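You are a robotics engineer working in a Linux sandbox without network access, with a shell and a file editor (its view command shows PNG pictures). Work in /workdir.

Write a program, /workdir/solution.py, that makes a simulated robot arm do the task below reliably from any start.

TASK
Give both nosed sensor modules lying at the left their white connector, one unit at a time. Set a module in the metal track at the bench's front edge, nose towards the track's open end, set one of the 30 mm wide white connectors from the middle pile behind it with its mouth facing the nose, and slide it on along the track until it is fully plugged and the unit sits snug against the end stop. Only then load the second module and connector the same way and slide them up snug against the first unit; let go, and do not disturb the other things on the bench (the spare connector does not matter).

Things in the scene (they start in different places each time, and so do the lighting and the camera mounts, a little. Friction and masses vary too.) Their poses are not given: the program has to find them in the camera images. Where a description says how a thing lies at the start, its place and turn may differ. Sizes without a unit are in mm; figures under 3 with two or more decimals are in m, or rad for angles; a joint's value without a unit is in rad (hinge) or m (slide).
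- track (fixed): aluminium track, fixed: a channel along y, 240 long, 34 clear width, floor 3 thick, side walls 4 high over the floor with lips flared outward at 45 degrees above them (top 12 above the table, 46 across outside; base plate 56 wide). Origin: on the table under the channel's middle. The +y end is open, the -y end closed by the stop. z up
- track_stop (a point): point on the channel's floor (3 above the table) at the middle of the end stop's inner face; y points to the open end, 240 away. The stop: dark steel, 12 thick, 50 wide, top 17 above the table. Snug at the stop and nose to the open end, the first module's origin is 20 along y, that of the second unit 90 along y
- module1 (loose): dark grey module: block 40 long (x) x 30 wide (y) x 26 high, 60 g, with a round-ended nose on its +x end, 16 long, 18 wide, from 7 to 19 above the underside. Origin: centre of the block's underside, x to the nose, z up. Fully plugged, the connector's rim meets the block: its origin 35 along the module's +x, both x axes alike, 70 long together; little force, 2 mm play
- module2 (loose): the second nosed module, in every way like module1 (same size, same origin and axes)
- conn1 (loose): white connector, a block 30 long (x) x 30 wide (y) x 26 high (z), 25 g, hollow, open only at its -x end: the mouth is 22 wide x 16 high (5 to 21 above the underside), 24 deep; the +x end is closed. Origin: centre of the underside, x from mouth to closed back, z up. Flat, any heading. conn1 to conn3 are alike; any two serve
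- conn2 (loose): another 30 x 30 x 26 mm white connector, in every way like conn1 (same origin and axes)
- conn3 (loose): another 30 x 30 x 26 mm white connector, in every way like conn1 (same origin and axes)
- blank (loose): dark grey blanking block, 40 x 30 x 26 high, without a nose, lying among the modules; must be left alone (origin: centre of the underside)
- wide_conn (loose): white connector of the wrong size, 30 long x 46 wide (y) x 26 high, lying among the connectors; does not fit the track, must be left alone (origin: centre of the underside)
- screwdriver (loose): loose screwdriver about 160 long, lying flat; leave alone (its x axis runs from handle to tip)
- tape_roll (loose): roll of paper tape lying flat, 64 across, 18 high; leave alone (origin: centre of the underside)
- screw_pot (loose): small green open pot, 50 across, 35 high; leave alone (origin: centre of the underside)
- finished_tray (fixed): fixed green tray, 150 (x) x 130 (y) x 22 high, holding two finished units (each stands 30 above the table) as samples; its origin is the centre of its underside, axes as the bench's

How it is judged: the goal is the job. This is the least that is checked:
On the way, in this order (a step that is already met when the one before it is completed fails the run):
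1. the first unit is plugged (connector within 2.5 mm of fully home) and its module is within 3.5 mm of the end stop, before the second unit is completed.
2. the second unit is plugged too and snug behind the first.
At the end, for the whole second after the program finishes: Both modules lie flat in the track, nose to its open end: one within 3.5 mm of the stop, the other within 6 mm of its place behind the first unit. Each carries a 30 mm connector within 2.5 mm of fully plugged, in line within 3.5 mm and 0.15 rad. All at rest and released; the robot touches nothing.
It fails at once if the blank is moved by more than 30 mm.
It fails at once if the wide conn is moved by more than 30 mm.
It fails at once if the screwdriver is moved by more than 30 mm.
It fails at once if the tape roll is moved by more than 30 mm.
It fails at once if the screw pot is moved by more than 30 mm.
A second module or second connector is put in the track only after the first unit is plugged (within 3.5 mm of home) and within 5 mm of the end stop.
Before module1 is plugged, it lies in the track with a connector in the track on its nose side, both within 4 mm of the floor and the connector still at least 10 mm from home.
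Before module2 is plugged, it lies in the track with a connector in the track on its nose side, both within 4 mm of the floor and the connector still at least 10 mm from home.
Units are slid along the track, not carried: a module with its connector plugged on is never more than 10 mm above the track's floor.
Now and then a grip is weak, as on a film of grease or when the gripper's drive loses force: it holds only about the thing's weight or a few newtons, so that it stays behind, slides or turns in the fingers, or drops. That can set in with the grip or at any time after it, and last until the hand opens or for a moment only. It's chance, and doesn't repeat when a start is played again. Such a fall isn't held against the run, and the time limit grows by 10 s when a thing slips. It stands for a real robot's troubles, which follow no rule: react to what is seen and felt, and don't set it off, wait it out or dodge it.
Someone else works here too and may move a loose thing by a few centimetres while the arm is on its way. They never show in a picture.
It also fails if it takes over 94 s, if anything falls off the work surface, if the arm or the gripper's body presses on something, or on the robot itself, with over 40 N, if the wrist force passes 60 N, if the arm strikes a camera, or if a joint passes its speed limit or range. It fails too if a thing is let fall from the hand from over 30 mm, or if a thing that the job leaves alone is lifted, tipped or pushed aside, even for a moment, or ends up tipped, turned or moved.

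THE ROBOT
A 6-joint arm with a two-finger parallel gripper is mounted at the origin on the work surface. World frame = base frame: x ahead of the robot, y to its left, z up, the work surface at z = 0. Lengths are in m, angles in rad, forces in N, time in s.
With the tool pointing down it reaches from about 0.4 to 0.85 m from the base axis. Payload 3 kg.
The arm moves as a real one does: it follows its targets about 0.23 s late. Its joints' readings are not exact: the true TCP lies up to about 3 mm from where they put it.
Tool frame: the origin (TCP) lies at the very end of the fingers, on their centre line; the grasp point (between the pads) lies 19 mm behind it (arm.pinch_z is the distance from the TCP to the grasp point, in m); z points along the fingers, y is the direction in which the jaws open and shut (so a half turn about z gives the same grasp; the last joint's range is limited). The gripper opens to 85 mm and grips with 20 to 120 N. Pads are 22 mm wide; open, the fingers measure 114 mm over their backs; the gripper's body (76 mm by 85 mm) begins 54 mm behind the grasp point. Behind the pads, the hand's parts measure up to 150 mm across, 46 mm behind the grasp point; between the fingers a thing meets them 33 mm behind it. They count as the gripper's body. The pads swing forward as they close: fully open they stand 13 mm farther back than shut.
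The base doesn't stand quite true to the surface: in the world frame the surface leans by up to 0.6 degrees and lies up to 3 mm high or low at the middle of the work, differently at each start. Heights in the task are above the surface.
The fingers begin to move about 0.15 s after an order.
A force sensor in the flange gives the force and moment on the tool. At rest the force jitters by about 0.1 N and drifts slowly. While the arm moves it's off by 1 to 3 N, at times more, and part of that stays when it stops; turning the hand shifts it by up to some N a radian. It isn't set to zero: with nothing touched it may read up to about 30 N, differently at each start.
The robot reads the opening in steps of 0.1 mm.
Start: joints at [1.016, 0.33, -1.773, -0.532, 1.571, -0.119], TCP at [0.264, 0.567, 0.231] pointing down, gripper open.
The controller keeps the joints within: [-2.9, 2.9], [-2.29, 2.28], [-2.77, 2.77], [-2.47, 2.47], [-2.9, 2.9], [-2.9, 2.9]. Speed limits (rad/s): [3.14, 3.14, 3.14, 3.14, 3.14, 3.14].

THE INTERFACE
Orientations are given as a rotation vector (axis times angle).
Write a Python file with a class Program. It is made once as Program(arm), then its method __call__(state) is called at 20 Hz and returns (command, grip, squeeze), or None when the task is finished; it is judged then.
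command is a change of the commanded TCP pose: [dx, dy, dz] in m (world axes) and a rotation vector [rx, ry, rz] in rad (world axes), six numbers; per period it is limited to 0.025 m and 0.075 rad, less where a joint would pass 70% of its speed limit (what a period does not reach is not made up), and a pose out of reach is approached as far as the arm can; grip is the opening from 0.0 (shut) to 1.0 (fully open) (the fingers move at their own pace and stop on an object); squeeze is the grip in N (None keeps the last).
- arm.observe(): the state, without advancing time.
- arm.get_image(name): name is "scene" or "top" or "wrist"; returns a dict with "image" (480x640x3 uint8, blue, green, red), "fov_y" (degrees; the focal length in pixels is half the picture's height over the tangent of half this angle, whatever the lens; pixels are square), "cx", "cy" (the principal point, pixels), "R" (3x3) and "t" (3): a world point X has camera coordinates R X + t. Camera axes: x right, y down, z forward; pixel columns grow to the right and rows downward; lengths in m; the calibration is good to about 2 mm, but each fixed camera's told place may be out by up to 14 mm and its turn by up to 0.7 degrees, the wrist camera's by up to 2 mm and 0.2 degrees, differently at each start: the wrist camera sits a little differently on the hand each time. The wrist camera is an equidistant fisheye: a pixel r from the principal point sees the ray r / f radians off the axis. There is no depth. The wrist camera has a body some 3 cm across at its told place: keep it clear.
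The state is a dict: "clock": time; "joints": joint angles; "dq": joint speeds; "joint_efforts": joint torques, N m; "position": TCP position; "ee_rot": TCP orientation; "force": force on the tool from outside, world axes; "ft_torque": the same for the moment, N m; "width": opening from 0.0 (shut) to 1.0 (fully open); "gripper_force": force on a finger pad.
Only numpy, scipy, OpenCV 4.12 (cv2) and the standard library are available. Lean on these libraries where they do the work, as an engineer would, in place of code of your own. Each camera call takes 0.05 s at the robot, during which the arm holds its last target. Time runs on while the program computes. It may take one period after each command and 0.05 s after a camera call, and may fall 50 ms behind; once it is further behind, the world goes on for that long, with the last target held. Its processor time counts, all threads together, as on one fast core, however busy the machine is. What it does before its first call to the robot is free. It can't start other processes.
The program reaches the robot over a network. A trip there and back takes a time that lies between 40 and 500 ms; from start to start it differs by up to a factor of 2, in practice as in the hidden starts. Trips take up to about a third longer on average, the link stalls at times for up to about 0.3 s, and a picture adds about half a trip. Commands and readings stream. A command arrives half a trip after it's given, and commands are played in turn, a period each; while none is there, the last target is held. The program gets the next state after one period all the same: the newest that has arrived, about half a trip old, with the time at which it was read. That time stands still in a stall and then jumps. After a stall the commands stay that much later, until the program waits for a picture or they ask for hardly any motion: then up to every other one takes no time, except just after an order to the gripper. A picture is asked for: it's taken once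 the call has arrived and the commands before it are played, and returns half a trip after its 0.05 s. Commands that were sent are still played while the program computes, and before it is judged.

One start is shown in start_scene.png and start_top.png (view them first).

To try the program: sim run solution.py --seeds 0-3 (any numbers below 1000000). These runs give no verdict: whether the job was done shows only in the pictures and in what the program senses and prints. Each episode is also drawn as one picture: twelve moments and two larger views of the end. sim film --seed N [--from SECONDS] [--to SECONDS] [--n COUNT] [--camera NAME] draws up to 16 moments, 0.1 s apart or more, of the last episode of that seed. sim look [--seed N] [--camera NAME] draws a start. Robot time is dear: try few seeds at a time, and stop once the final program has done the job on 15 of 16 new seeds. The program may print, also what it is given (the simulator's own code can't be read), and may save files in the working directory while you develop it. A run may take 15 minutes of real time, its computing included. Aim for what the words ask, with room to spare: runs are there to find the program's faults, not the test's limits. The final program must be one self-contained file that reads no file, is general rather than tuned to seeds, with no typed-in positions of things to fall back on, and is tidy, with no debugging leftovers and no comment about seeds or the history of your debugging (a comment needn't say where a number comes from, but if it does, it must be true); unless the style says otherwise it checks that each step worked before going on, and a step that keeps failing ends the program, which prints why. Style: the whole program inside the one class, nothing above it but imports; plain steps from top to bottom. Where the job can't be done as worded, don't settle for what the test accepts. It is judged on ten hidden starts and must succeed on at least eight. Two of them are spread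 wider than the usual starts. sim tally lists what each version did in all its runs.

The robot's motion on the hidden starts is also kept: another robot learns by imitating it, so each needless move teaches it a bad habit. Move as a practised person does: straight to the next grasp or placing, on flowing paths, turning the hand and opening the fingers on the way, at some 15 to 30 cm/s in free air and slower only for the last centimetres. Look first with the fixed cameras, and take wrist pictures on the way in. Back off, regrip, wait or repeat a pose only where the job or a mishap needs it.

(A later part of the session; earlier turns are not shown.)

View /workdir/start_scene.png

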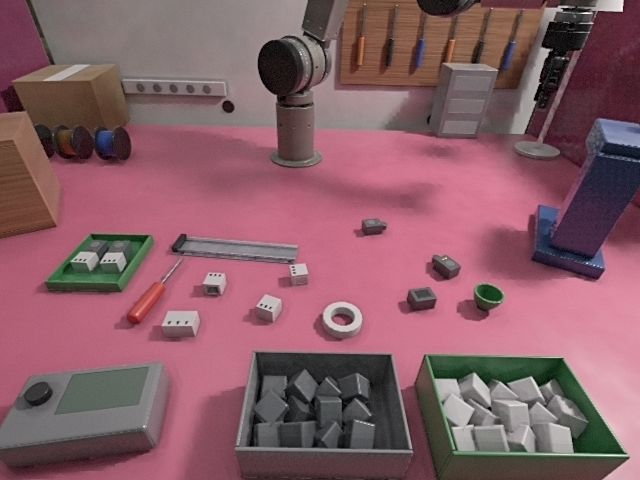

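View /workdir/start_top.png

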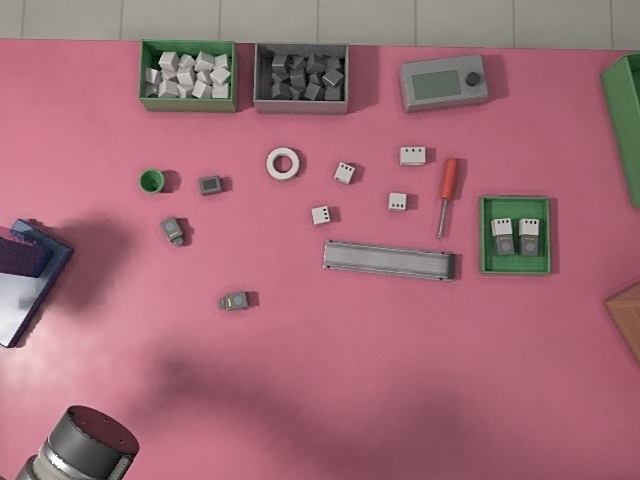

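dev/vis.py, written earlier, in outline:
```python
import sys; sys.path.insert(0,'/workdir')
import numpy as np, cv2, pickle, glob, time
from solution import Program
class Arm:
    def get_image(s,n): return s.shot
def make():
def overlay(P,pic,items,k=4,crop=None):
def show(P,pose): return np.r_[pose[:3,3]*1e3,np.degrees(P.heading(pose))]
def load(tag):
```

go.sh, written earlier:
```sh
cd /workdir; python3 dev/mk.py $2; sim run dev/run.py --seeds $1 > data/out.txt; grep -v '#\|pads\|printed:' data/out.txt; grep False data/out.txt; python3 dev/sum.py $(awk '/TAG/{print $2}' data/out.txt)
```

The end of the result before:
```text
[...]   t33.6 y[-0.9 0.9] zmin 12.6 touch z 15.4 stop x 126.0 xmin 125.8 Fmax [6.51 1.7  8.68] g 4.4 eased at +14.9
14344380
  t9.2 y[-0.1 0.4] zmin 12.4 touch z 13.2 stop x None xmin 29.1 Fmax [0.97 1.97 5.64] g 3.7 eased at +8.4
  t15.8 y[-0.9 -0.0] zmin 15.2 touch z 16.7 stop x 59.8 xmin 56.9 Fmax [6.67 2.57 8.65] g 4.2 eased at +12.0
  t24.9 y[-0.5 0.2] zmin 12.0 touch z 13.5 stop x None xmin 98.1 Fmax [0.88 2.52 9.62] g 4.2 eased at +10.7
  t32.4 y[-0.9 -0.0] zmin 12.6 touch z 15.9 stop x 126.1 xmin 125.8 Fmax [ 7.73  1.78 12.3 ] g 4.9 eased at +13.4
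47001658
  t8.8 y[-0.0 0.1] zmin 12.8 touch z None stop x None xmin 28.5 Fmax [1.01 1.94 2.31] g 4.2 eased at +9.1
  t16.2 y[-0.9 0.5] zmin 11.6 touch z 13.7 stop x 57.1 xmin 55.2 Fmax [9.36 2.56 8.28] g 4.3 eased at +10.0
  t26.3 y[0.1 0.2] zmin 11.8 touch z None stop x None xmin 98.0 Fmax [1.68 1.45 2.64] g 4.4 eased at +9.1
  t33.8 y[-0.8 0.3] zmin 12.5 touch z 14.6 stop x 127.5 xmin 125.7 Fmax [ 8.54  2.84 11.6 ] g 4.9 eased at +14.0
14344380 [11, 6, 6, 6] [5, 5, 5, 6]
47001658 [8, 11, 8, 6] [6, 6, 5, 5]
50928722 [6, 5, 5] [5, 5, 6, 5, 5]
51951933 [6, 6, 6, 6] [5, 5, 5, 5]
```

```bash
cd /workdir && wc solution.py && sed -n 1,420p solution.py
```

```bash
cd /workdir && sed -n 420,1000p solution.py
```

```bash
cd /workdir && sim tally; cat dev/go.sh; cat dev/tr.py
```

```text
  766  4626 40459 solution.py
import cv2
import numpy as np
from scipy import fft
from scipy.spatial.transform import Rotation


class Program:
    """Sets two modules in the track and slides a connector onto each.

    Lengths are in m. A pose is a 4x4 matrix; a hand target is (x, y, z, yaw), fingers down.
    The track's frame lies on the channel floor at the end stop, x towards the open end, so a
    part lying properly in the track has the track's axes.
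    The steps are generators: each `yield` is one control period.
    """

    PERIOD = 0.05
    HEIGHT = 0.026          # of modules and connectors
    HALF_LENGTH = {"module": 0.020, "connector": 0.015}
    NOSE = 0.016
    UNIT = 0.070            # length of a plugged unit
    PLUGGED = 0.035         # module origin to connector origin
    GRIP_HEIGHT = 0.0142    # fingertips over a part's underside
    LIP_CLEARANCE = 0.011   # least height of the fingertips over the track's floor
    PRESS = 0.0025          # a set-down aims this far below the floor; the eased fingers slip
    CARRY = 0.060           # fingertip height in transit: a held part clears the pot
    HOVER = 0.050           # fingertip height for the last look
    OPENING = 0.044
    FIRM = 0.025            # opening ordered for the full squeeze; from here the grip eases promptly
    EASED = 0.02974         # opening that leaves about 4 N on the pads, so a part slips at about 10 N
    FULL_OPENING = 0.085
    SQUEEZE = 20.0          # N
    FAST, BRISK, SLOW = 0.28, 0.14, 0.035   # m/s
    TURN_RATE = 1.35        # rad/s
    MIN_REACH = 0.376       # from the base axis, with the elbow at its limit
    TRIES = 4

    class Failed(Exception):
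        """The job cannot go on."""

    class Slipped(Exception):
        """The fingers do not hold the part."""

    def __init__(self, arm):
        cv2.setNumThreads(1)
        self.arm = arm
        self.models = self.build_models()
        self.templates = {(camera, kind): self.build_templates(kind, pixel, size)
                          for camera, pixel, size in (("top", 0.0015, 80), ("wrist", 0.0011, 160))
                          for kind in self.HALF_LENGTH}
        self.state = None
        self.parts = []
        self.track, self.track_seen = None, False   # seen: by the wrist camera
        self.floor_heights = []
        self.opening = self.FULL_OPENING
        self.holding = False
        self.steps = self.job()

    def __call__(self, state):
        if self.state is None:
            self.start = self.hand_target(state)
            self.start_roll = state["joints"][5]
            self.aim = self.start.copy()
            self.sent = state["position"].copy(), Rotation.from_rotvec(state["ee_rot"])
        self.state = state
        try:
            next(self.steps)
        except StopIteration:
            return None
        except self.Failed as reason:
            print(f"Stopped: {reason}.")
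            return None
        position, turn = self.aim[:3].copy(), Rotation.from_euler("xz", [np.pi, self.aim[3]])
        command = np.r_[position - self.sent[0], (turn * self.sent[1].inv()).as_rotvec()]
        self.sent = position, turn
        return command, self.opening / self.FULL_OPENING, self.SQUEEZE

    # ------------------------------------------------------------------ the job

    def job(self):
        self.survey_bench()
        self.calibrate_wrist_camera()
        for seat in (0.0, self.UNIT):
            module = yield from self.load_module(seat)
            yield from self.plug_connector(module, seat)
        print("Both units are plugged and snug.")

    def load_module(self, seat):
        """Sets a module in the track, a little short of its seat."""
        module = self.choose("module")
        for _ in range(self.TRIES):
            if not (yield from self.find(module)):
                raise self.Failed("the module is not to be seen lying upright")
            if self.module_is_loaded(module, seat):
                return module
            try:
                yield from self.grip(module)
                yield from self.set_in_track(module, seat + self.HALF_LENGTH["module"] + 0.007)
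            except self.Slipped:
                self.note_slip(module)
                continue
            picture = yield from self.let_go()
            if self.sight(picture, module) and self.module_is_loaded(module, seat):
                return module
            print("The module does not lie properly in the track; taking it again.")
        raise self.Failed("a module could not be set in the track")

    def plug_connector(self, module, seat):
        """Sets a connector behind the module and slides it on until the unit is snug."""
        connector = self.choose("connector")
        home = seat + self.HALF_LENGTH["module"] + self.PLUGGED
        for attempt in range(self.TRIES):
            if not (yield from self.find(connector)):
                connector = self.choose_spare(connector)
                continue
            plugged_at = self.in_track(module)[0, 3] + self.PLUGGED
            try:
                if self.lies_in_track(connector, plugged_at - 0.004, 0.225):
                    yield from self.grip_in_track(connector)
                else:
                    yield from self.grip(connector)
                    yield from self.set_in_track(connector, plugged_at + self.NOSE + 0.010)
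                stop_felt = yield from self.slide_home(connector, home)
            except self.Slipped:
                self.note_slip(connector)
                continue
            picture = yield from self.let_go()
            if self.unit_is_snug(picture, module, connector, seat, pushed_home=stop_felt or attempt > 0):
                return
            print("The unit is not plugged and snug yet; taking the connector again.")
        raise self.Failed("a connector could not be plugged")

    # ------------------------------------------------------------------ steps

    def choose(self, kind):
        """The loose part that is quickest to fetch, among those with room for the fingers."""
        def cost(part):
            x, y = np.abs(self.apply(np.linalg.inv(part["pose"]), self.clutter)[:, :2]).T
            crowded = np.any((x < 0.016) & (y > 0.028) & (y < 0.044))
            return self.plan_grip(part)[1] + 10 * crowded

        part = min((p for p in self.parts if p["kind"] == kind and not p["taken"]), key=cost)
        part["taken"] = True
        return part

    def choose_spare(self, lost):
        """Another connector in place of one that is not to be seen upright, unless that may block the track."""
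        if self.at_track(lost) or all(p["taken"] for p in self.parts if p["kind"] == "connector"):
            raise self.Failed("the connector is not to be seen lying upright")
        print("The connector is not to be seen lying upright; taking another.")
        return self.choose("connector")

    def plan_grip(self, part):
        """The hand's yaw for a part, so that fetching and setting it down take the least time."""
        at, there = part["pose"][:3, 3], self.apply(self.track, np.array([0.07, 0, 0]))
        turn = (self.heading(self.track) - self.heading(part["pose"]) + np.pi) % (2 * np.pi) - np.pi
        plans = []
        for yaw in self.heading(part["pose"]) + np.pi * np.arange(-2, 3):
            for end in yaw + turn + 2 * np.pi * np.arange(-1, 2):
                if max(abs(self.wrist_angle(at, yaw)), abs(self.wrist_angle(there, end))) < 2.7:
                    turns = np.abs([yaw - self.aim[3], end - yaw]) / self.TURN_RATE
                    moves = np.linalg.norm([at - self.aim[:3], there - at], axis=1) / self.FAST
                    plans.append((yaw, np.maximum(turns, moves).sum() + 0.5 * turns.sum()))
        return min(plans, key=lambda plan: plan[1])

    def wrist_angle(self, position, yaw):
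        """Roughly the last joint's angle with the hand at this position and yaw."""
        swing = np.arctan2(position[1], position[0]) - np.arctan2(self.start[1], self.start[0])
        return self.start_roll + swing - (yaw - self.start[3])

    def above(self, part, height):
        """The hand target over a part's centre of mass."""
        return np.r_[self.apply(part["pose"], np.array([0.002, 0, height])), self.plan_grip(part)[0]]

    def find(self, part):
        """Brings the open hand over a part, ending on a fresh look at it. Says whether it was found."""
        self.opening = self.OPENING
        in_doubt = not self.track_seen and not part["seen"]
        for _ in range(self.TRIES):
            if in_doubt and not (yield from self.look_from_afar(part)):
                return False
            yield from self.travel(self.above(part, self.HOVER))
            in_doubt = not self.sight(self.wrist_picture(), part)
            shift = self.above(part, self.HOVER) - self.aim
            if not in_doubt and np.linalg.norm(shift[:2]) < 0.010 and abs(shift[3]) < 0.2:
                return True
        return False

    def look_from_afar(self, part):
        """Looks for a part whose place is only roughly known; it may also lie on top of something."""
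        target = self.above(part, 0.120)
        target[:2] -= 0.025 * np.array([np.cos(target[3]), np.sin(target[3])])
        yield from self.travel(target)
        picture = self.wrist_picture()
        around = [(x, y, 0) for x in (0, -0.11, 0.11) for y in (0, -0.11, 0.11)] + [(0, 0, 0.012), (0, 0, 0.024)]
        return any(self.sight(picture, part, offset) for offset in sorted(around, key=np.linalg.norm))

    def grip(self, part):
        """Comes down around the part and closes firmly on its 30 mm width."""
        target = self.above(part, self.GRIP_HEIGHT)
        if self.at_track(part):
            target[2] = max(target[2], self.track[2, 3] + self.GRIP_HEIGHT)
        top = np.r_[target[:2], part["pose"][2, 3] + self.HEIGHT + 0.008, target[3]]
        yield from self.glide((top, self.BRISK), (target, 0.07))
        yield from self.close_on(part, self.FIRM, 10.0)

    def grip_in_track(self, connector):
        """Takes a connector that already lies in the track, lightly and on the centre line."""
        along = self.in_track(connector)[0, 3]
        connector["pose"] = self.track @ self.pose(along)
        target = self.above(connector, self.GRIP_HEIGHT)
        top = self.outward(target + [0, 0, 0.020, 0], self.slant(connector, along) * 0.7)
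        yield from self.glide((top, self.BRISK), (target, 0.05))
        yield from self.close_on(connector, self.EASED, 1.0)

    def close_on(self, part, opening, force):
        """Closes the fingers and waits until they press on something of the right width."""
        yield from self.pause(0.1)
        self.opening, deadline = opening, self.state["clock"] + 1.2
        while self.state["gripper_force"] < force or self.width() > 0.031:
            if self.state["clock"] > deadline:
                break
            yield
        part["held"] = np.linalg.inv(self.hand_pose(self.state)) @ part["pose"]
        part["held"][1, 3] = 0.0
        self.holding, self.last_felt = True, self.state
        if self.state["gripper_force"] < force or not 0.0275 < self.width() < 0.031:
            raise self.Slipped

    def set_in_track(self, part, along):
        """Carries the held part to the track and lowers it onto the floor, easing the grip."""
        lift = np.r_[self.aim[:2], max(part["pose"][2, 3], self.track[2, 3]) + self.CARRY, self.aim[3]]
        legs = [(lift, self.BRISK)]
        if not self.track_seen:
            camera_leads = part["held"][0, 0] < 0
            end_in_view = self.hand_for(part, 0.090 if camera_leads else 0.150, self.CARRY)
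            yield from self.glide(*legs, (end_in_view, self.FAST))
            if not any(self.sight_track(self.wrist_picture(), part) for _ in range(self.TRIES)):
                raise self.Failed("the track is not where the top camera saw it")
            legs = []
        slant = self.slant(part, along)
        yield from self.arrive(legs, self.outward(self.hand_for(part, along, self.CARRY - 0.006), slant))

        picture = self.wrist_picture()
        self.fit_track(picture, part, [0.001, 0.001, 0.002, 1e-5, 1e-5, 0.005])
        overhang = self.sight_held(picture, part)
        down = self.hand_for(part, along, self.sliding_height(part))
        low = self.outward(down + [0, 0, 0.014 + min(overhang, 0.010), 0], max(0.4 * slant, 0))
        for _ in self.glide((low, 0.09), (down, self.SLOW)):
            if self.aim[2] < down[2] + 0.009 + overhang:
                self.opening = self.EASED
            yield
        part["pose"] = self.track @ self.pose(along)

    def slant(self, part, along):
        """How far outward of its place a part starts its descent.

        The elbow sticks when it reverses, which throws the hand sideways by 2 mm. Starting inward makes
        it reverse high up; before a slide that leads inward, starting outward keeps it from reversing.
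        """
        place = self.apply(self.track, np.array([along, 0, 0]))
        slides_inward = part["kind"] == "connector" and place[:2] @ self.track[:2, 0] > -0.04
        return 0.003 if slides_inward else -0.003

    def sliding_height(self, part):
        """The fingertips' height over the floor that rests the held part on it."""
        return max(part["held"][2, 3] - self.PRESS, self.LIP_CLEARANCE)

    def hand_for(self, part, along, height):
        """The hand target that holds the part in line with the track, fingertips this far over its floor."""
        place = self.apply(self.track, np.array([along, 0, height]))
        yaw = self.heading(self.track) + np.pi * (part["held"][0, 0] < 0)
        yaw = min(yaw + 2 * np.pi * np.arange(-2, 2), key=lambda y: abs(self.wrist_angle(place, y)))
        offset = Rotation.from_euler("xz", [np.pi, yaw]).apply(part["held"][:3, 3] * [1, 1, 0])
        return np.r_[place - offset, yaw]

    def slide_home(self, connector, home):
        """Slides the connector along in eased fingers, which slip once all is snug. Says if a stop was felt."""
        # On an outward slide the wrist reverses and sticks, and the hand strays outward.
        stray = 0.0007 if self.slant(connector, self.in_track(connector)[0, 3]) < 0 else 0.0
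        height = self.sliding_height(connector)
        near, past = (self.outward(self.hand_for(connector, home + extra, height), -stray)
                      for extra in (0.003, -0.003))
        connector["pose"] = self.track @ self.pose(home)
        axis = self.track[:3, 0]
        free = sliding = self.state["force"]
        for _ in self.glide((near, 0.045), (past, 0.014)):
            if np.linalg.norm(self.state["force"] - free) > 30:
                return False
            if (self.aim - near)[:3] @ axis > 0:
                sliding = self.state["force"]
            yield
        for _ in self.pause(0.5):
            if (self.state["force"] - sliding) @ axis > 3.5:
                return True
            yield
        return False

    def let_go(self):
        """Opens the fingers, rises clear and returns a picture of the result."""
        self.holding, self.opening = False, self.OPENING
        yield from self.pause(0.2)
        yield from self.glide((np.r_[self.aim[:2], self.track[2, 3] + self.HOVER, self.aim[3]], self.BRISK))
        return self.wrist_picture()

    def note_slip(self, part):
        """Halts any descent, and takes the part to lie under where the hand last had it."""
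        print(f"The grip on the {part['kind']} failed; fetching it again.")
        self.holding = False
        self.aim[2] += np.clip(self.state["position"][2] + 0.005 - self.aim[2], 0, 0.024)
        pose = self.hand_pose(self.last_felt) @ part["held"]
        part["pose"] = self.pose(*pose[:2, 3], part["pose"][2, 3], self.heading(pose))

    # ------------------------------------------------------------------ checks

    def in_track(self, part):
        return np.linalg.inv(self.track) @ part["pose"]

    def at_track(self, part):
        """Whether a part lies in the track or so close that the fingers would come down on it."""
        x, y = self.in_track(part)[:2, 3]
        return -0.04 < x < 0.27 and abs(y) < 0.05

    def lies_in_track(self, part, nearest, farthest):
        pose = self.in_track(part)
        x, y, z = pose[:3, 3]
        return nearest < x < farthest and abs(y) < 0.004 and abs(z) < 0.005 and abs(self.heading(pose)) < 0.2

    def module_is_loaded(self, module, seat):
        snug = seat + self.HALF_LENGTH["module"]
        return self.lies_in_track(module, snug - 0.003, snug + 0.030)

    def unit_is_snug(self, picture, module, connector, seat, pushed_home):
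        """A unit known to be pushed home is allowed more of the error in the stop's measured place."""
        module["pose"][2, 3] = self.track[2, 3]
        if not all(self.sight(picture, part, height_spread=1e-5) for part in (connector, module)):
            return False
        front = self.in_track(module)[0, 3]
        gap = self.in_track(connector)[0, 3] - front - self.PLUGGED
        short = front - self.HALF_LENGTH["module"] - seat
        return (gap < 0.0013 and short < (0.0025 if pushed_home else 0.0012)
                and self.lies_in_track(connector, seat, seat + self.UNIT))

    def width(self):
        return self.state["width"] * self.FULL_OPENING

    # ------------------------------------------------------------------ motion

    def pause(self, seconds):
        for _ in range(round(seconds / self.PERIOD)):
            yield

    def travel(self, target):
        """Moves the empty hand, rising first if it is down among the parts."""
        safe = self.track[2, 3] + self.HOVER - 0.005
        legs = [(np.r_[self.aim[:2], safe, self.aim[3]], self.BRISK)] if self.aim[2] < safe - 0.005 else []
        yield from self.arrive(legs, target)

    def arrive(self, legs, target):
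        """Follows the legs and goes on to the target, slowing for a sharp picture there."""
        way = target - (legs[-1][0] if legs else self.aim)
        length = max(np.linalg.norm(way[:3]), abs(way[3]) * self.FAST / self.TURN_RATE, 0.020)
        yield from self.glide(*legs, (target - way * 0.020 / length, self.FAST), (target, 0.07))

    def glide(self, *legs):
        """Follows straight legs, each a (target, speed), with the corners and ends eased."""
        corners, times = [self.aim], [0.0]
        for target, speed in legs:
            change = target - corners[-1]
            times.append(times[-1] + max(np.linalg.norm(change[:3]) / speed, abs(change[3]) / self.TURN_RATE))
            corners.append(target)
        window = np.hanning(9)[1:-1]
        clock = np.arange(2 - len(window), np.ceil(times[-1] / self.PERIOD) + len(window)) * self.PERIOD
        path = np.transpose([np.convolve(np.interp(clock, times, axis), window / window.sum(), "valid")
                             for axis in np.transpose(corners)])
        for point in path:
            if self.holding and self.width() < 0.0275:
                raise self.Slipped
            if self.holding and self.state["gripper_force"] > 0.05:
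                self.last_felt = self.state
            self.aim = self.outward(point, max(0.0, self.MIN_REACH - np.linalg.norm(point[:2])))
            yield

    # ------------------------------------------------------------------ poses

    @staticmethod
    def pose(x=0.0, y=0.0, z=0.0, yaw=0.0):
        c, s = np.cos(yaw), np.sin(yaw)
        return np.array([[c, -s, 0, x], [s, c, 0, y], [0, 0, 1, z], [0, 0, 0, 1.0]])

    @staticmethod
    def heading(pose):
        return np.arctan2(pose[1, 0], pose[0, 0])

    @staticmethod
    def apply(pose, points):
        return points @ pose[:3, :3].T + pose[:3, 3]

    @staticmethod
    def hand_pose(state):
        pose = np.eye(4)
        pose[:3, :3] = Rotation.from_rotvec(state["ee_rot"]).as_matrix()
        pose[:3, 3] = state["position"]
        return pose

    @staticmethod
    def outward(target, distance):
        """The hand target, shifted away from the robot's base."""
        return target + np.r_[target[:2] * distance / np.linalg.norm(target[:2]), 0, 0]

    def hand_target(self, state):
        return np.r_[state["position"], self.heading(self.hand_pose(state))]

    # ------------------------------------------------------------------ shapes

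    @staticmethod
    def build_models():
        """Each model: points along its edges, their tangents and weights, and its solid boxes."""
        def line(a, b, step=2.0, trim=1.0):
            a, b = np.array(a, float), np.array(b, float)
            length = np.linalg.norm(b - a)
```

```text
            length = np.linalg.norm(b - a)
            along = np.linspace(trim, length - trim, max(2, round(length / step)))
            tangent = (b - a) / length
            return [(a + s * tangent, tangent) for s in along]

        def rectangle(x0, x1, y0, y1, z, step=2.0):
            c = [(x0, y0, z), (x1, y0, z), (x1, y1, z), (x0, y1, z)]
            return sum((line(c[i - 1], c[i], step) for i in range(4)), [])

        def arc(x, z, radius, angles):
            return [(np.array([x + radius * np.cos(a), radius * np.sin(a), z]),
                     np.array([-np.sin(a), np.cos(a), 0])) for a in angles]

        def sides(half):
            uprights = [line((x, y, 0), (x, y, 26), 4) for x in (-half, half) for y in (-15, 15)]
            return sum(uprights, rectangle(-half, half, -15, 15, 0, 4))

        def model(boxes=(), **groups):
            edges = [(*edge, name) for name, group in groups.items() for edge in group]
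            points, tangents, names = (np.array(column) for column in zip(*edges))
            return {"points": points * 1e-3, "tangents": tangents, "group": names,
                    "weights": np.array([{"marks": 1.0, "side": 0.2}.get(name, 0.4) for name in names]),
                    "boxes": np.reshape(boxes, (-1, 2, 3)) * 1e-3}

        disc = arc(-4.1, 26.6, 8.15, np.arange(32) * np.pi / 16)
        strip = rectangle(10.15, 13.85, -7.65, 7.65, 26.4, 1.5)
        nose = (arc(26.9, 19, 8.95, np.linspace(-1.5, 1.5, 12))
                + line((21, -9, 19), (27, -9, 19)) + line((21, 9, 19), (27, 9, 19)))
        dots = sum((rectangle(6.07, 11.93, y - 1.93, y + 1.93, 26, 1.3) for y in (-8.4, 0, 8.4)), [])
        plate = (line((-10, -28, 0), (238, -28, 0), 3) + line((240, -26, 0), (240, 26, 0))
                 + line((238, 28, 0), (-10, 28, 0), 3))
        pads = sum((line((-6, y, -15), (8, y, -15), 1) + line((-10, y, -19), (-10, y, -36), 1)
                    + line((10.1, y * 1.03, -15), (10.1, y * 1.15, -15), 0.7, 0.3)
                    for y in (-42.5, 42.5)), [])
        return {
            "module": model([[(-20, -15, 0), (20, 15, 26)], [(20, -9, 7), (33, 9, 19)]], marks=disc + strip,
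                            top=rectangle(-19.75, 19.75, -14.75, 14.75, 25.75), side=nose + sides(20)),
            "connector": model([[(-15, -15, 0), (15, 15, 26)]], marks=dots,
                               top=rectangle(-15, 15, -15, 15, 26), side=sides(15)),
            "track": model([[(-12, -25, 0), (0, 25, 14)], [(0, -23, 5), (240, -18, 9)], [(0, 18, 5), (240, 23, 9)]],
                           outline=plate, top=rectangle(-12, 0, -25, 25, 14)),
            "pads": model(top=pads),
        }

    def build_templates(self, kind, pixel, size, turns=60):
        """The pixel size, and spectra of the top face's edge directions at every heading."""
        model = self.models[kind]
        points, tangents = (model[key][model["group"] != "side"] for key in ("points", "tangents"))
        u, v = np.meshgrid(*[2j * np.pi * fft.fftfreq(size)] * 2)
        blur = np.exp(0.5 * (0.0007 / pixel) ** 2 * (u ** 2 + v ** 2))
        spectra = []
        for yaw in np.arange(turns) * 2 * np.pi / turns:
            at = (points[:, 0] + 1j * points[:, 1]) / pixel * np.exp(1j * yaw)
            direction = -((tangents[:, 0] + 1j * tangents[:, 1]) * np.exp(1j * yaw)) ** 2
            shift_x, shift_y = np.exp(np.outer(at.real, u[0])), np.exp(np.outer(at.imag, v[:, 0]))
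            spectra.append((shift_y.T * direction.conj()) @ shift_x * blur / len(points))
        return pixel, np.array(spectra, np.complex64)

    # ------------------------------------------------------------------ pictures

    def picture(self, name):
        shot = self.arm.get_image(name)
        camera = np.eye(4)
        camera[:3, :3], camera[:3, 3] = shot["R"].T, -shot["R"].T @ shot["t"]
        return {"bgr": shot["image"].astype(np.float32), "camera": camera, "name": name,
                "focal": shot["image"].shape[0] / 2 / np.tan(np.radians(shot["fov_y"] / 2)),
                "centre": np.array([shot["cx"], shot["cy"]]), "solids": []}

    def wrist_picture(self):
        """A wrist picture with the camera's mount corrected and the fingers marked as solids."""
        picture = self.picture("wrist")
        hand = picture["camera"] @ np.linalg.inv(self.told_mount)
        picture["camera"], picture["hand"] = hand @ self.mount, hand
        y = self.state["width"] * self.FULL_OPENING / 2
        fingers = [[(-0.012, y, -0.050), (0.012, y + 0.011, 0.0)],
                   [(-0.016, y - 0.002, -0.110), (0.016, 0.075, -0.042)]]
        mirrored = [[(a[0], -b[1], a[2]), (b[0], -a[1], b[2])] for a, b in fingers]
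        body = [[(-0.040, -0.040, -0.140), (0.039, 0.040, -0.103)]]
        picture["solids"] = [(hand, np.array(fingers + mirrored + body))]
        return picture

    @staticmethod
    def project(picture, points):
        camera = picture["camera"]
        q = (points - camera[:3, 3]) @ camera[:3, :3]
        if picture["name"] == "wrist":
            radius = np.hypot(q[..., 0], q[..., 1]) + 1e-9
            scale = np.arctan2(radius, q[..., 2]) / radius
        else:
            scale = 1 / q[..., 2]
        return picture["centre"] + picture["focal"] * scale[..., None] * q[..., :2]

    @staticmethod
    def sample(image, pixels):
        return cv2.remap(image, pixels.astype(np.float32), None, cv2.INTER_LINEAR,
                         borderMode=cv2.BORDER_REPLICATE)

    def visible(self, picture, points, solids=()):
        """Which points lie in the picture with no solid box between them and the camera."""
        pixels = self.project(picture, points)
        seen = np.all((pixels > 4) & (pixels < np.array(picture["bgr"].shape[1::-1]) - 5), axis=-1)
        for pose, boxes in [*picture["solids"], *solids]:
            inverse = np.linalg.inv(pose)
            eye = self.apply(inverse, picture["camera"][:3, 3])
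            rays = (self.apply(inverse, points) - eye + 1e-12).T
            for low, high in boxes:
                a = ((low + 5e-4 - eye) / rays.T).T
                b = ((high - 5e-4 - eye) / rays.T).T
                enter, leave = np.minimum(a, b).max(0), np.maximum(a, b).min(0)
                seen &= ~((enter < leave) & (enter < 1)).T
        return seen

    def grid(self, pose, xs, ys):
        x, y = np.meshgrid(xs, ys)
        return self.apply(pose, np.dstack([x, y, np.zeros_like(x)]))

    @staticmethod
    def redness(bgr):
        """High on the pink bench, lit or in shadow; near zero on grey and white things."""
        return (bgr[..., 2] - bgr[..., 1]) / (bgr[..., 2] + bgr[..., 1] + 10)

    def fit(self, picture, kind, guess, spread, reaches=(3.0, 2.0, 1.5)):
        """Fits a model's edges to the picture's, looking a shrinking number of pixels around.

        `spread` is how far the pose may be from the guess: along, then about, its own axes.
        Returns the pose and the weighted share of the visible edges that the picture confirms.
        """
        model = self.models[kind]
        seen = self.visible(picture, self.apply(guess, model["points"]), [(guess, model["boxes"])])
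        points, tangents, group, weights = (model[key][seen] for key in ("points", "tangents", "group", "weights"))
        if np.sum(group != "side") < 30:
            return guess, 0.0
        spread, change = np.array(spread), np.zeros(6)

        def posed(change):
            step = np.eye(4)
            step[:3, :3], step[:3, 3] = cv2.Rodrigues(change[3:])[0], change[:3]
            return guess @ step

        def pixels_at(change, points=points):
            return self.project(picture, self.apply(posed(change), points))

        for reach in reaches:
            pixels = pixels_at(change)
            along = pixels_at(change, points + 1e-4 * tangents) - pixels
            along /= np.linalg.norm(along, axis=1, keepdims=True)
            normal = along[:, ::-1] * [1, -1]
            offset, strength = self.nearest_edges(picture, pixels, along, normal, reach, group == "outline")
            slopes = np.array([((pixels_at(change + 1e-5 * e) - pixels) * normal).sum(1) / 1e-5
                               for e in np.eye(6)]).T
            trust = np.clip(strength / 12, 0, 1) ** 2 * weights
            miss = offset
            for scale in np.geomspace(reach, max(0.5, reach / 4), 5):
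                weighted = slopes.T * trust / (1 + (miss / scale) ** 2) ** 2
                step = np.linalg.solve(weighted @ slopes + np.diag(spread ** -2.0),
                                       weighted @ offset - change / spread ** 2)
                miss = offset - slopes @ step
            change += step
        return posed(change), np.average((np.abs(miss) < 0.8) & (strength > 4), weights=weights)

    def nearest_edges(self, picture, pixels, along, normal, reach, outline):
        """Distance along each normal to the clearest edge within reach, and its strength.

        An outline (counter-clockwise) is sought where the bench's colour ends, so shadows don't count.
        """
        offsets = np.arange(-reach - 1, reach + 1.01, 0.5)
        across = pixels[:, None] + offsets[:, None] * normal[:, None]

        def steps_in(image):
            profile = sum(self.sample(image, across + s * along[:, None]) for s in (-1, 0, 1)) / 3
            return profile[:, 2:] - profile[:, :-2]

        step = steps_in(picture["bgr"])
        grey = step @ np.array([0.114, 0.587, 0.299], np.float32)
        size = np.sqrt(grey ** 2 + 2 * ((step - grey[..., None]) ** 2).sum(-1))
        if outline.any() and picture["name"] == "wrist":
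            green, red = picture["bgr"][..., 1], picture["bgr"][..., 2]
            bench_ratio = np.median(green[::8, ::8] / (red[::8, ::8] + 1))
            not_bench = cv2.GaussianBlur(green - bench_ratio * red, (0, 0), 1.0)
            size[outline] = 2 * np.maximum(steps_in(not_bench), 0)[outline]
        before, here, after = size[:, :-2], size[:, 1:-1], size[:, 2:]
        offsets = offsets[2:-2]
        merit = (here >= np.maximum(before, after)) * here * np.exp(-(offsets / reach) ** 2)
        best = np.arange(len(pixels)), merit.argmax(1)
        bend = np.minimum(before[best] - 2 * here[best] + after[best], -1e-6)
        fine = np.clip(0.25 * (before[best] - after[best]) / bend, -0.25, 0.25)
        return offsets[best[1]] + fine, here[best] * (merit[best] > 0)

    def search(self, picture, kind, near, height_spread):
        """The poses of the upright parts of this kind around a point, nearest first."""
        pixel, templates = self.templates[picture["name"], kind]
        turns, size = templates.shape[:2]
        steps = (np.arange(size) - size // 2) * pixel
        plane = self.grid(self.pose(near[0], near[1], near[2] + self.HEIGHT), steps, steps)
        view = self.sample(picture["bgr"], self.project(picture, plane))
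        slope = (cv2.Sobel(view, cv2.CV_32F, 1, 0) + 1j * cv2.Sobel(view, cv2.CV_32F, 0, 1)) / 8
        edges = (slope ** 2).mean(-1) / ((np.abs(slope) ** 2).mean(-1) + 4.0 ** 2)
        match = fft.ifft2(templates * fft.fft2(edges.astype(np.complex64))).real
        inside = np.abs(steps) < steps[-1] - 0.02
        best = match.max(0) * np.outer(inside, inside)
        found = []
        for _ in range(6):
            row, column = np.unravel_index(best.argmax(), best.shape)
            if best[row, column] < 0.2:
                break
            cv2.circle(best, (int(column), int(row)), round(0.008 / pixel), 0, -1)
            yaw = match[:, row, column].argmax() * 2 * np.pi / turns
            pose = self.pose(*plane[row, column, :2], near[2], yaw)
            if self.has_marks(picture, kind, pose):
                pose, support = self.fit(picture, kind, pose, [0.005, 0.005, height_spread, 0.003, 0.003, 0.1])
                if support > (0.62 if picture["name"] == "wrist" else 0.76):
                    found.append(pose)
                    cv2.circle(best, (int(column), int(row)), round(0.028 / pixel), 0, -1)
        return sorted(found, key=lambda pose: np.linalg.norm(pose[:2, 3] - near[:2]))

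    def has_marks(self, picture, kind, pose):
        """A module has a yellow strip; a connector of the right width has three close dots."""
        def colours(xs, ys):
            points = self.grid(pose @ self.pose(z=self.HEIGHT), np.array(xs) * 1e-3, np.array(ys) * 1e-3)
            return self.sample(picture["bgr"], self.project(picture, points)).reshape(-1, 3)

        face = np.median(colours([-10, -5, 1], [-10, 0, 10]), 0)
        if self.redness(face) > 0.12:
            return False
        if kind == "module":
            strip = colours([11, 12, 13], [-4, 0, 4]).mean(0) - face
            return min(strip[1:]) - strip[0] > 0.07 * face[1]
        dots = [colours(np.arange(6, 13), y + np.arange(-1, 2))[:, 1].min() for y in (-8.4, 0, 8.4)]
        gaps = [colours([7, 11], [y])[:, 1].mean() for y in (-4.2, 4.2)]
        return max(dots) < min(0.82 * face[1], 0.9 * min(gaps))

    def survey_bench(self):
        """Finds the track and the loose parts, roughly, with the top camera."""
        picture = self.picture("top")
        step = 0.002
        plane = self.grid(self.pose(z=0.015), np.arange(0.25, 0.85, step), np.arange(-0.55, 0.55, step))
        red = self.redness(self.sample(picture["bgr"], self.project(picture, plane)))
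        bench = cv2.medianBlur(np.clip(red * 500, 0, 255).astype(np.uint8), 61) / 500
        things = cv2.morphologyEx((red < 0.45 * bench).astype(np.uint8), cv2.MORPH_OPEN, np.ones((5, 5)))
        self.clutter = plane[things > 0]
        for outline in cv2.findContours(things, cv2.RETR_EXTERNAL, cv2.CHAIN_APPROX_SIMPLE)[0]:
            (column, row), sides, angle = cv2.minAreaRect(outline)
            centre = plane[0, 0] + np.array([column, row, 0]) * step
            width, length = np.sort(sides) * step
            if 0.23 < length < 0.30 and 0.04 < width < 0.10:
                self.survey_track(picture, centre, np.radians(angle + 90 * (sides[1] > sides[0])))
            elif width > 0.02 and length < 0.14:
                for kind in self.HALF_LENGTH:
                    for pose in self.search(picture, kind, np.r_[centre[:2], 0.0], 1e-5):
                        if all(np.linalg.norm(pose[:2, 3] - p["pose"][:2, 3]) > 0.028 for p in self.parts):
                            self.parts.append({"kind": kind, "pose": pose, "seen": False, "taken": False})
        if self.track is None:
            raise self.Failed("the track is not to be seen")
        for kind in self.HALF_LENGTH:
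            if sum(part["kind"] == kind for part in self.parts) < 2:
                raise self.Failed(f"fewer than two {kind}s are to be seen")

    def survey_track(self, picture, centre, yaw):
        """Takes a long blob for the track, with the end stop at its darker end."""
        def darkness(pose):
            stop = self.grid(pose @ self.pose(z=0.014), [-0.008, -0.005], [-0.01, 0.0, 0.01])
            return -self.sample(picture["bgr"], self.project(picture, stop)).mean()

        ends = [self.pose(*centre[:2], 0.003, yaw + turn) @ self.pose(-0.113) for turn in (0, np.pi)]
        pose, support = self.fit(picture, "track", max(ends, key=darkness),
                                 [0.005, 0.005, 1e-4, 1e-4, 1e-4, 0.03])
        if support > 0.4:
            self.track = pose

    def calibrate_wrist_camera(self):
        """Finds how the camera really sits on the hand from where it sees the open pads."""
        picture = self.picture("wrist")
        hand = self.hand_pose(self.state)
        pads, support = self.fit(picture, "pads", hand, [0.003] * 3 + [1e-4] * 3, (8, 6, 3, 2, 1.5))
        self.told_mount = np.linalg.inv(hand) @ picture["camera"]
        self.mount = np.linalg.inv(pads if support > 0.6 else hand) @ picture["camera"]

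    def sight(self, picture, part, offset=(0, 0, 0), height_spread=0.005):
        """Updates a part's pose from a wrist picture. Says whether the part was there."""
        others = [p["pose"][:2, 3] for p in self.parts if p is not part and p["kind"] == part["kind"]]
        for pose in self.search(picture, part["kind"], part["pose"][:3, 3] + offset, height_spread):
            if all(np.linalg.norm(pose[:2, 3] - other) > 0.025 for other in others):
                part["pose"], part["seen"] = pose, True
                return True
        return False

    def sight_held(self, picture, part):
        """Measures how the part sits in the fingers, as it may have slid or turned.

        The floor will turn it level again, so its level pose is kept. Returns how much lower it hangs
        than that, or a safe guess if it cannot be made out.
        """
        pivot = np.array([0, 0, -0.005])
        spread = [0.003, 0.0005, 0.003, 0.003, 0.05, 0.005]
        best, best_support = None, 0.6
        for pitch, drop in [(p, d) for p in (0, -0.15, 0.15, -0.3, 0.3) for d in (0, 0.003, 0.006)]:
            slip = np.eye(4)
            slip[:3, :3] = Rotation.from_euler("y", pitch).as_matrix()
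            slip[:3, 3] = pivot - slip[:3, :3] @ pivot + [0, 0, drop]
            pose, support = self.fit(picture, part["kind"], picture["hand"] @ slip @ part["held"], spread)
            if support > best_support:
                best, best_support = np.linalg.inv(picture["hand"]) @ pose, support
            if support > 0.8:
                break
        if best is None:
            return 0.020
        part["held"][:3, 3] = pivot - part["held"][:3, :3] @ self.apply(np.linalg.inv(best), pivot)
        return abs(best[2, 0]) * self.HALF_LENGTH[part["kind"]]

    def behind_parts(self, picture, held):
        """The picture with the held part and the parts already set down marked as solids."""
        solids = [(picture["hand"] @ part["held"] if part is held else part["pose"],
                   self.models[part["kind"]]["boxes"] + [[-0.002], [0.002]])
                  for part in self.parts if part["taken"]]
        return {**picture, "solids": picture["solids"] + solids}

    def sight_track(self, picture, held):
        """Finds the track from the wrist, and corrects the top camera's view of the bench by it."""
        step, reach = 0.0015, 26
        xs, ys = np.arange(-0.053, 0.280, step), np.arange(-0.0675, 0.068, step)
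        plane = self.grid(self.track, xs, ys)
        seen = self.visible(self.behind_parts(picture, held), plane.reshape(-1, 3)).reshape(plane.shape[:2])
        red = self.redness(self.sample(picture["bgr"], self.project(picture, plane)))
        # Bare bench counts heavily against a place, so that things next to the track do not draw it off.
        metal = np.interp(red / np.percentile(red[seen], 75), [0.4, 0.8], [1, -4]) * seen
        plate = np.ones((len(ys) - 2 * reach, len(xs) - 2 * reach), np.float32)
        match = cv2.matchTemplate(metal.astype(np.float32), plate, cv2.TM_CCORR)
        rough, shift = self.track, (np.array(cv2.minMaxLoc(match)[3]) - reach) * step
        self.track = rough @ self.pose(*shift)
        self.track_seen = self.fit_track(picture, held, [0.004, 0.004, 0.004, 1e-5, 1e-5, 0.02])
        if not self.track_seen:
            self.track = rough
            return False
        correction = self.track @ np.linalg.inv(rough)
        self.clutter = self.apply(correction, self.clutter)
        for part in self.parts:
            if not part["seen"]:
                part["pose"] = correction @ part["pose"]
        return True

    def fit_track(self, picture, held, spread):
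        """Refines the track's pose, averaging its height over the last pictures."""
        pose, support = self.fit(self.behind_parts(picture, held), "track", self.track, spread, (4, 2.5, 1.5))
        if support > 0.5:
            self.floor_heights.append(pose[2, 3])
            self.track = self.pose(*pose[:2, 3], np.mean(self.floor_heights[-3:]), self.heading(pose))
        return support > 0.5
```

```text
versions 1-3: 4 runs
version 4, dev/run.py: 1 runs, on seeds 1; peak wrist force 15 N, highest fall 1 mm, largest shift of a thing to be left alone 0 mm
version 5, dev/run.py: 4 runs, on seeds 2-5; peak wrist force 61 N, highest fall 1 mm, largest shift of a thing to be left alone 0 mm
version 6, dev/run.py: 1 runs, on seeds 1; peak wrist force 15 N, highest fall 0 mm, largest shift of a thing to be left alone 0 mm
version 7, dev/run.py: 4 runs, on seeds 2-5; peak wrist force 21 N, highest fall 0 mm, largest shift of a thing to be left alone 0 mm
version 8, dev/run.py: 8 runs, on seeds 6-13; peak wrist force 52 N, highest fall 0 mm, largest shift of a thing to be left alone 0 mm
version 9, dev/run.py: 3 runs, on seeds 4-5,10; peak wrist force 14 N, highest fall 0 mm, largest shift of a thing to be left alone 0 mm
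version 10, dev/run.py: 1 runs, on seeds 7; peak wrist force 8 N, highest fall 10 mm, largest shift of a thing to be left alone 0 mm
version 11, dev/run.py: 1 runs, on seeds 12; peak wrist force 3 N, highest fall 29 mm, largest shift of a thing to be left alone 0 mm
version 12, dev/run.py: 1 runs, on seeds 12; peak wrist force 9 N, highest fall 29 mm, largest shift of a thing to be left alone 0 mm
version 13, dev/run.py: 1 runs, on seeds 6; peak wrist force 13 N, highest fall 0 mm, largest shift of a thing to be left alone 0 mm
version 14, dev/run.py: 8 runs, on seeds 19,22,31,35,37,51,58,78; peak wrist force 13 N, highest fall 0 mm, largest shift of a thing to be left alone 0 mm
version 15, dev/run.py: 4 runs, on seeds 14-16,37; peak wrist force 12 N, highest fall 0 mm, largest shift of a thing to be left alone 0 mm
The program as it stands hasn't run.
cd /workdir; python3 dev/mk.py $2; sim run dev/run.py --seeds $1 > data/out.txt; grep -v '#\|pads\|printed:' data/out.txt; grep False data/out.txt; python3 dev/sum.py $(awk '/TAG/{print $2}' data/out.txt)
from vis import *
P,a=make(); R=load(sys.argv[1]); t0,t1=map(float,sys.argv[2:4]); step=int(sys.argv[4]) if len(sys.argv)>4 else 2
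T=[r for r in R if r[0]=='pic'][-1][6]; Ti=np.linalg.inv(T); n=0; f0=None
for r in R:
    if r[0]=='st':
        st=r[1]; t=st['clock']; n+=1
        if t0<t<t1 and n%step==0:
            if f0 is None: f0=st['force']
            H=P.hand_pose(st)
            print('%.2f'%t,'aim',P.apply(Ti,r[2][:3])*1e3,'pos',P.apply(Ti,st['position'])*1e3,'F',Ti[:3,:3]@(st['force']-f0),'tilt',H[:2,2]*1e3,'w %.1f %.0f g %.1f'%(st['width']*85,r[3]*1e3,st['gripper_force']))
    elif r[0] in('ev','pic') and 't' in dir() and t0<t<t1: print(r[:2])
```

```bash
cd /workdir && cat data/out.txt | head -80; cd dev && python3 - <<'E'
from vis import *
R=load('50928722')
t=0
for r in R:
    if r[0]=='st': t=r[1]['clock']
    elif r[0]=='ev': print(round(t,2),r[:3])
E
```

```text
seed 37: ran (34.73 s, 0.24 s of it while the program computed)
  peaks (forces smoothed over 0.04 s; joint_speed as a share of its limit): {'wrist_N': 11.0, 'joint_speed': 0.56}
  printed:
    TAG 51951933
    0.00 pads [-0.25 -0.63  1.  ] 1.00
    2.85 #3 module True [638.   180.31  -3.29  55.21] moved 7.6 trk [290.64 -95.69  -6.29 -39.79]
    3.80 #4 module True [638.16 180.43  -3.08  55.52] moved 0.2 trk [290.74 -95.87  -6.08 -39.48]
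    6.47 #5 track [ 558.73 -119.69    1.42   94.54] 0.97
    7.65 #6 track [ 558.48 -119.72    1.71   94.59] 1.00
    7.65 #6 held [-2.53  0.   15.29] -> [-1.96 -0.03 14.68] over 0.3 sup 0.83 trail
    9.68 #7 module True [557.19 -92.55   3.27  94.62] moved 0.9 trk [27.18 -0.89  1.7   0.03]
    11.13 #8 connector True [708.36  52.69  -2.34 142.6 ] moved 0.4 trk [ 159.85 -163.21   -3.9    48.01]
    14.05 #9 track [ 558.66 -119.7     1.53   94.6 ] 0.98
    14.05 #9 held [-2.03  0.   15.1 ] -> [-2.33  0.15 15.18] over 0.0 sup 0.99 trail
    16.72 felt True
    17.51 #10 connector True [554.52 -65.41   1.55  94.75] moved 0.6 trk [54.45 -0.23  0.    0.15]
    17.51 #10 module True [ 557.95 -100.24    1.55   94.96] moved 7.7 trk [19.46 -0.86  0.    0.36]
    19.48 #11 module True [452.99 182.    -4.76 176.49] moved 0.6 trk [309.2   81.12  -6.31  81.89]
    22.90 #12 track [ 558.6  -121.06    2.53   94.6 ] 0.96
    22.90 #12 held [ 2.07  0.   14.96] -> [ 2.6   0.23 14.56] over 0.0 sup 0.89 lead
    24.90 #13 module True [550.73 -23.81  -0.51  94.88] moved 0.6 trk [97.57  0.05 -2.44  0.28]
    26.57 #14 connector True [ 702.01 -121.25   -0.49   23.24] moved 1.2 trk [ -11.69 -142.93   -2.41  -71.36]
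    29.63 #15 track [ 558.64 -121.9     1.81   94.55] 0.98
    29.63 #15 held [ 2.15  0.   15.17] -> [ 1.51  0.18 15.09] over 0.2 sup 0.87 lead
    32.36 felt True
    33.15 #16 connector True [547.14   4.35   1.96  94.77] moved 2.3 trk [126.76   1.45   0.     0.23]
    33.15 #16 module True [551.11 -30.4    1.96  95.12] moved 6.6 trk [91.8   0.25 -0.    0.57]
    Both units are plugged and snug.
seed 14: ran (37.94 s, 0.15 s of it while the program computed)
  peaks (forces smoothed over 0.04 s; joint_speed as a share of its limit): {'wrist_N': 9.57, 'joint_speed': 0.51}
  printed:
    TAG 50928722
    0.00 pads [-0.71  0.34 -0.22] 0.99
    1.84 #3 module True [444.29 433.27  -1.99  83.94] moved 14.7 trk [586.75 -78.32  -4.99 -14.58]
    2.83 #4 module True [444.58 433.55  -1.92  83.8 ] moved 0.4 trk [586.99 -78.65  -4.92 -14.71]
    6.37 #5 track [ 454.39 -171.59    1.09   98.27] 0.84
    7.52 #6 track [ 453.72 -171.69    2.44   98.14] 1.00
    7.52 #6 held [-2.53  0.   15.27] -> [-2.19  0.03 15.21] over 0.4 sup 0.92 trail
    9.57 #7 module True [ 450.19 -144.32    3.96   98.  ] moved 0.7 trk [27.59 -0.38  2.19 -0.13]
    11.23 #8 connector True [692.69 -77.31   0.62  91.6 ] moved 1.4 trk [  59.61 -249.93   -1.15   -6.54]
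    14.34 #9 track [ 453.79 -171.68    2.38   98.12] 0.95
    14.34 #9 held [-3.13  0.   15.28] -> [-2.97  0.05 14.72] over 0.1 sup 0.98 trail
    17.09 felt True
    17.89 #10 connector True [ 445.57 -117.43    1.97   98.07] moved 0.5 trk [54.86  0.47  0.   -0.05]
    17.89 #10 module True [ 451.2  -152.05    1.97   96.75] moved 7.8 trk [19.8  -0.2   0.   -1.37]
    19.93 #11 module True [605.99 217.39  -0.91 150.61] moved 2.3 trk [ 363.67 -205.62   -2.88   52.49]
    The grip on the module failed; fetching it again.
    22.57 #12 module True [607.44 218.2   -0.74 150.87] moved 0.8 trk [ 364.27 -207.16   -2.72   52.75]
    26.04 #13 track [ 453.74 -171.57    2.68   98.12] 0.94
    26.04 #13 held [-1.98  0.   15.23] -> [-2.06  0.06 14.61] over 0.1 sup 0.93 trail
    28.12 #14 module True [439.94 -75.35   3.35  97.81] moved 0.2 trk [97.21  0.06  0.85 -0.32]
    29.60 #15 connector True [545.47  42.64   0.49  28.98] moved 1.4 trk [ 199.1  -121.07   -2.01  -69.14]
    32.75 #16 track [ 453.87 -171.37    1.5    98.12] 0.92
    32.75 #16 held [-2.3   0.   15.16] -> [-2.28  0.04 15.82] over 0.1 sup 0.93 trail
    35.61 felt True
    36.44 #17 connector True [435.66 -47.78   2.19  97.95] moved 0.6 trk [124.92   0.57   0.    -0.17]
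    36.44 #17 module True [440.89 -82.43   2.19  97.55] moved 7.1 trk [89.88  0.28  0.   -0.57]
    Both units are plugged and snug.
seed 15: ran (36.92 s, 0.2 s of it while the program computed)
  peaks (forces smoothed over 0.04 s; joint_speed as a share of its limit): {'wrist_N': 10.82, 'joint_speed': 0.52}
  printed:
    TAG 14344380
    0.00 pads [ 0.47 -1.93 -1.12] 1.00
    2.90 #3 module True [637.3  238.89  -2.14  96.05] moved 10.0 trk [374.76 -96.14  -5.14  16.39]
    3.88 #4 module True [637.14 239.94  -2.19  96.1 ] moved 1.1 trk [375.76 -95.79  -5.19  16.44]
    6.92 #5 track [ 473.9  -122.82   -0.56   79.45] 0.73
    8.35 #6 track [ 474.18 -122.87   -1.73   79.45] 1.00
    8.35 #6 held [-2.21  0.   14.88] -> [-2.32  0.12 14.09] over 0.2 sup 0.90 trail
    10.41 #7 module True [479.39 -95.81   0.88  79.24] moved 0.6 trk [27.56 -0.16  2.02 -0.21]
    12.10 #8 connector True [689.04 -60.09  -1.25  67.98] moved 3.4 trk [ 101.08 -199.73   -0.1   -11.47]
    15.12 #9 track [ 473.79 -122.8     0.09   79.53] 0.85
    15.12 #9 held [-2.35  0.   15.24] -> [-3.29  0.06 17.07] over 0.1 sup 0.93 trail
    17.76 felt True
    18.56 #10 connector True [484.4  -66.92  -0.73  79.47] moved 1.9 trk [56.88 -0.28  0.   -0.06]
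    18.56 #10 module True [ 478.35 -101.52   -0.73   79.16] moved 5.8 trk [21.75 -0.61  0.   -0.37]
    20.26 #11 module True [ 515.55  209.45   -3.43 -163.67] moved 2.9 trk [334.31  19.31  -2.7  116.8 ]
    23.89 #12 track [ 474.45 -122.12   -1.54   79.25] 0.88
    23.89 #12 held [ 1.58  0.   15.24] -> [ 2.06  0.05 13.9 ] over 0.1 sup 0.90 lead
    26.12 #13 module True [493.09 -27.91  -0.34  78.74] moved 1.2 trk [96.03 -0.75  0.72 -0.51]
    27.33 #14 connector True [619.95  32.83  -2.73 -97.72] moved 2.9 trk [ 179.36 -114.05   -1.67 -176.98]
2.77 ('ev', 'grip')
8.72 ('ev', 'letgo')
11.19 ('ev', 'grip')
15.49 ('ev', 'slide')
17.04 ('ev', 'letgo')
19.88 ('ev', 'grip')
22.52 ('ev', 'grip')
27.26 ('ev', 'letgo')
29.56 ('ev', 'grip')
34.04 ('ev', 'slide')
35.59 ('ev', 'letgo')
```

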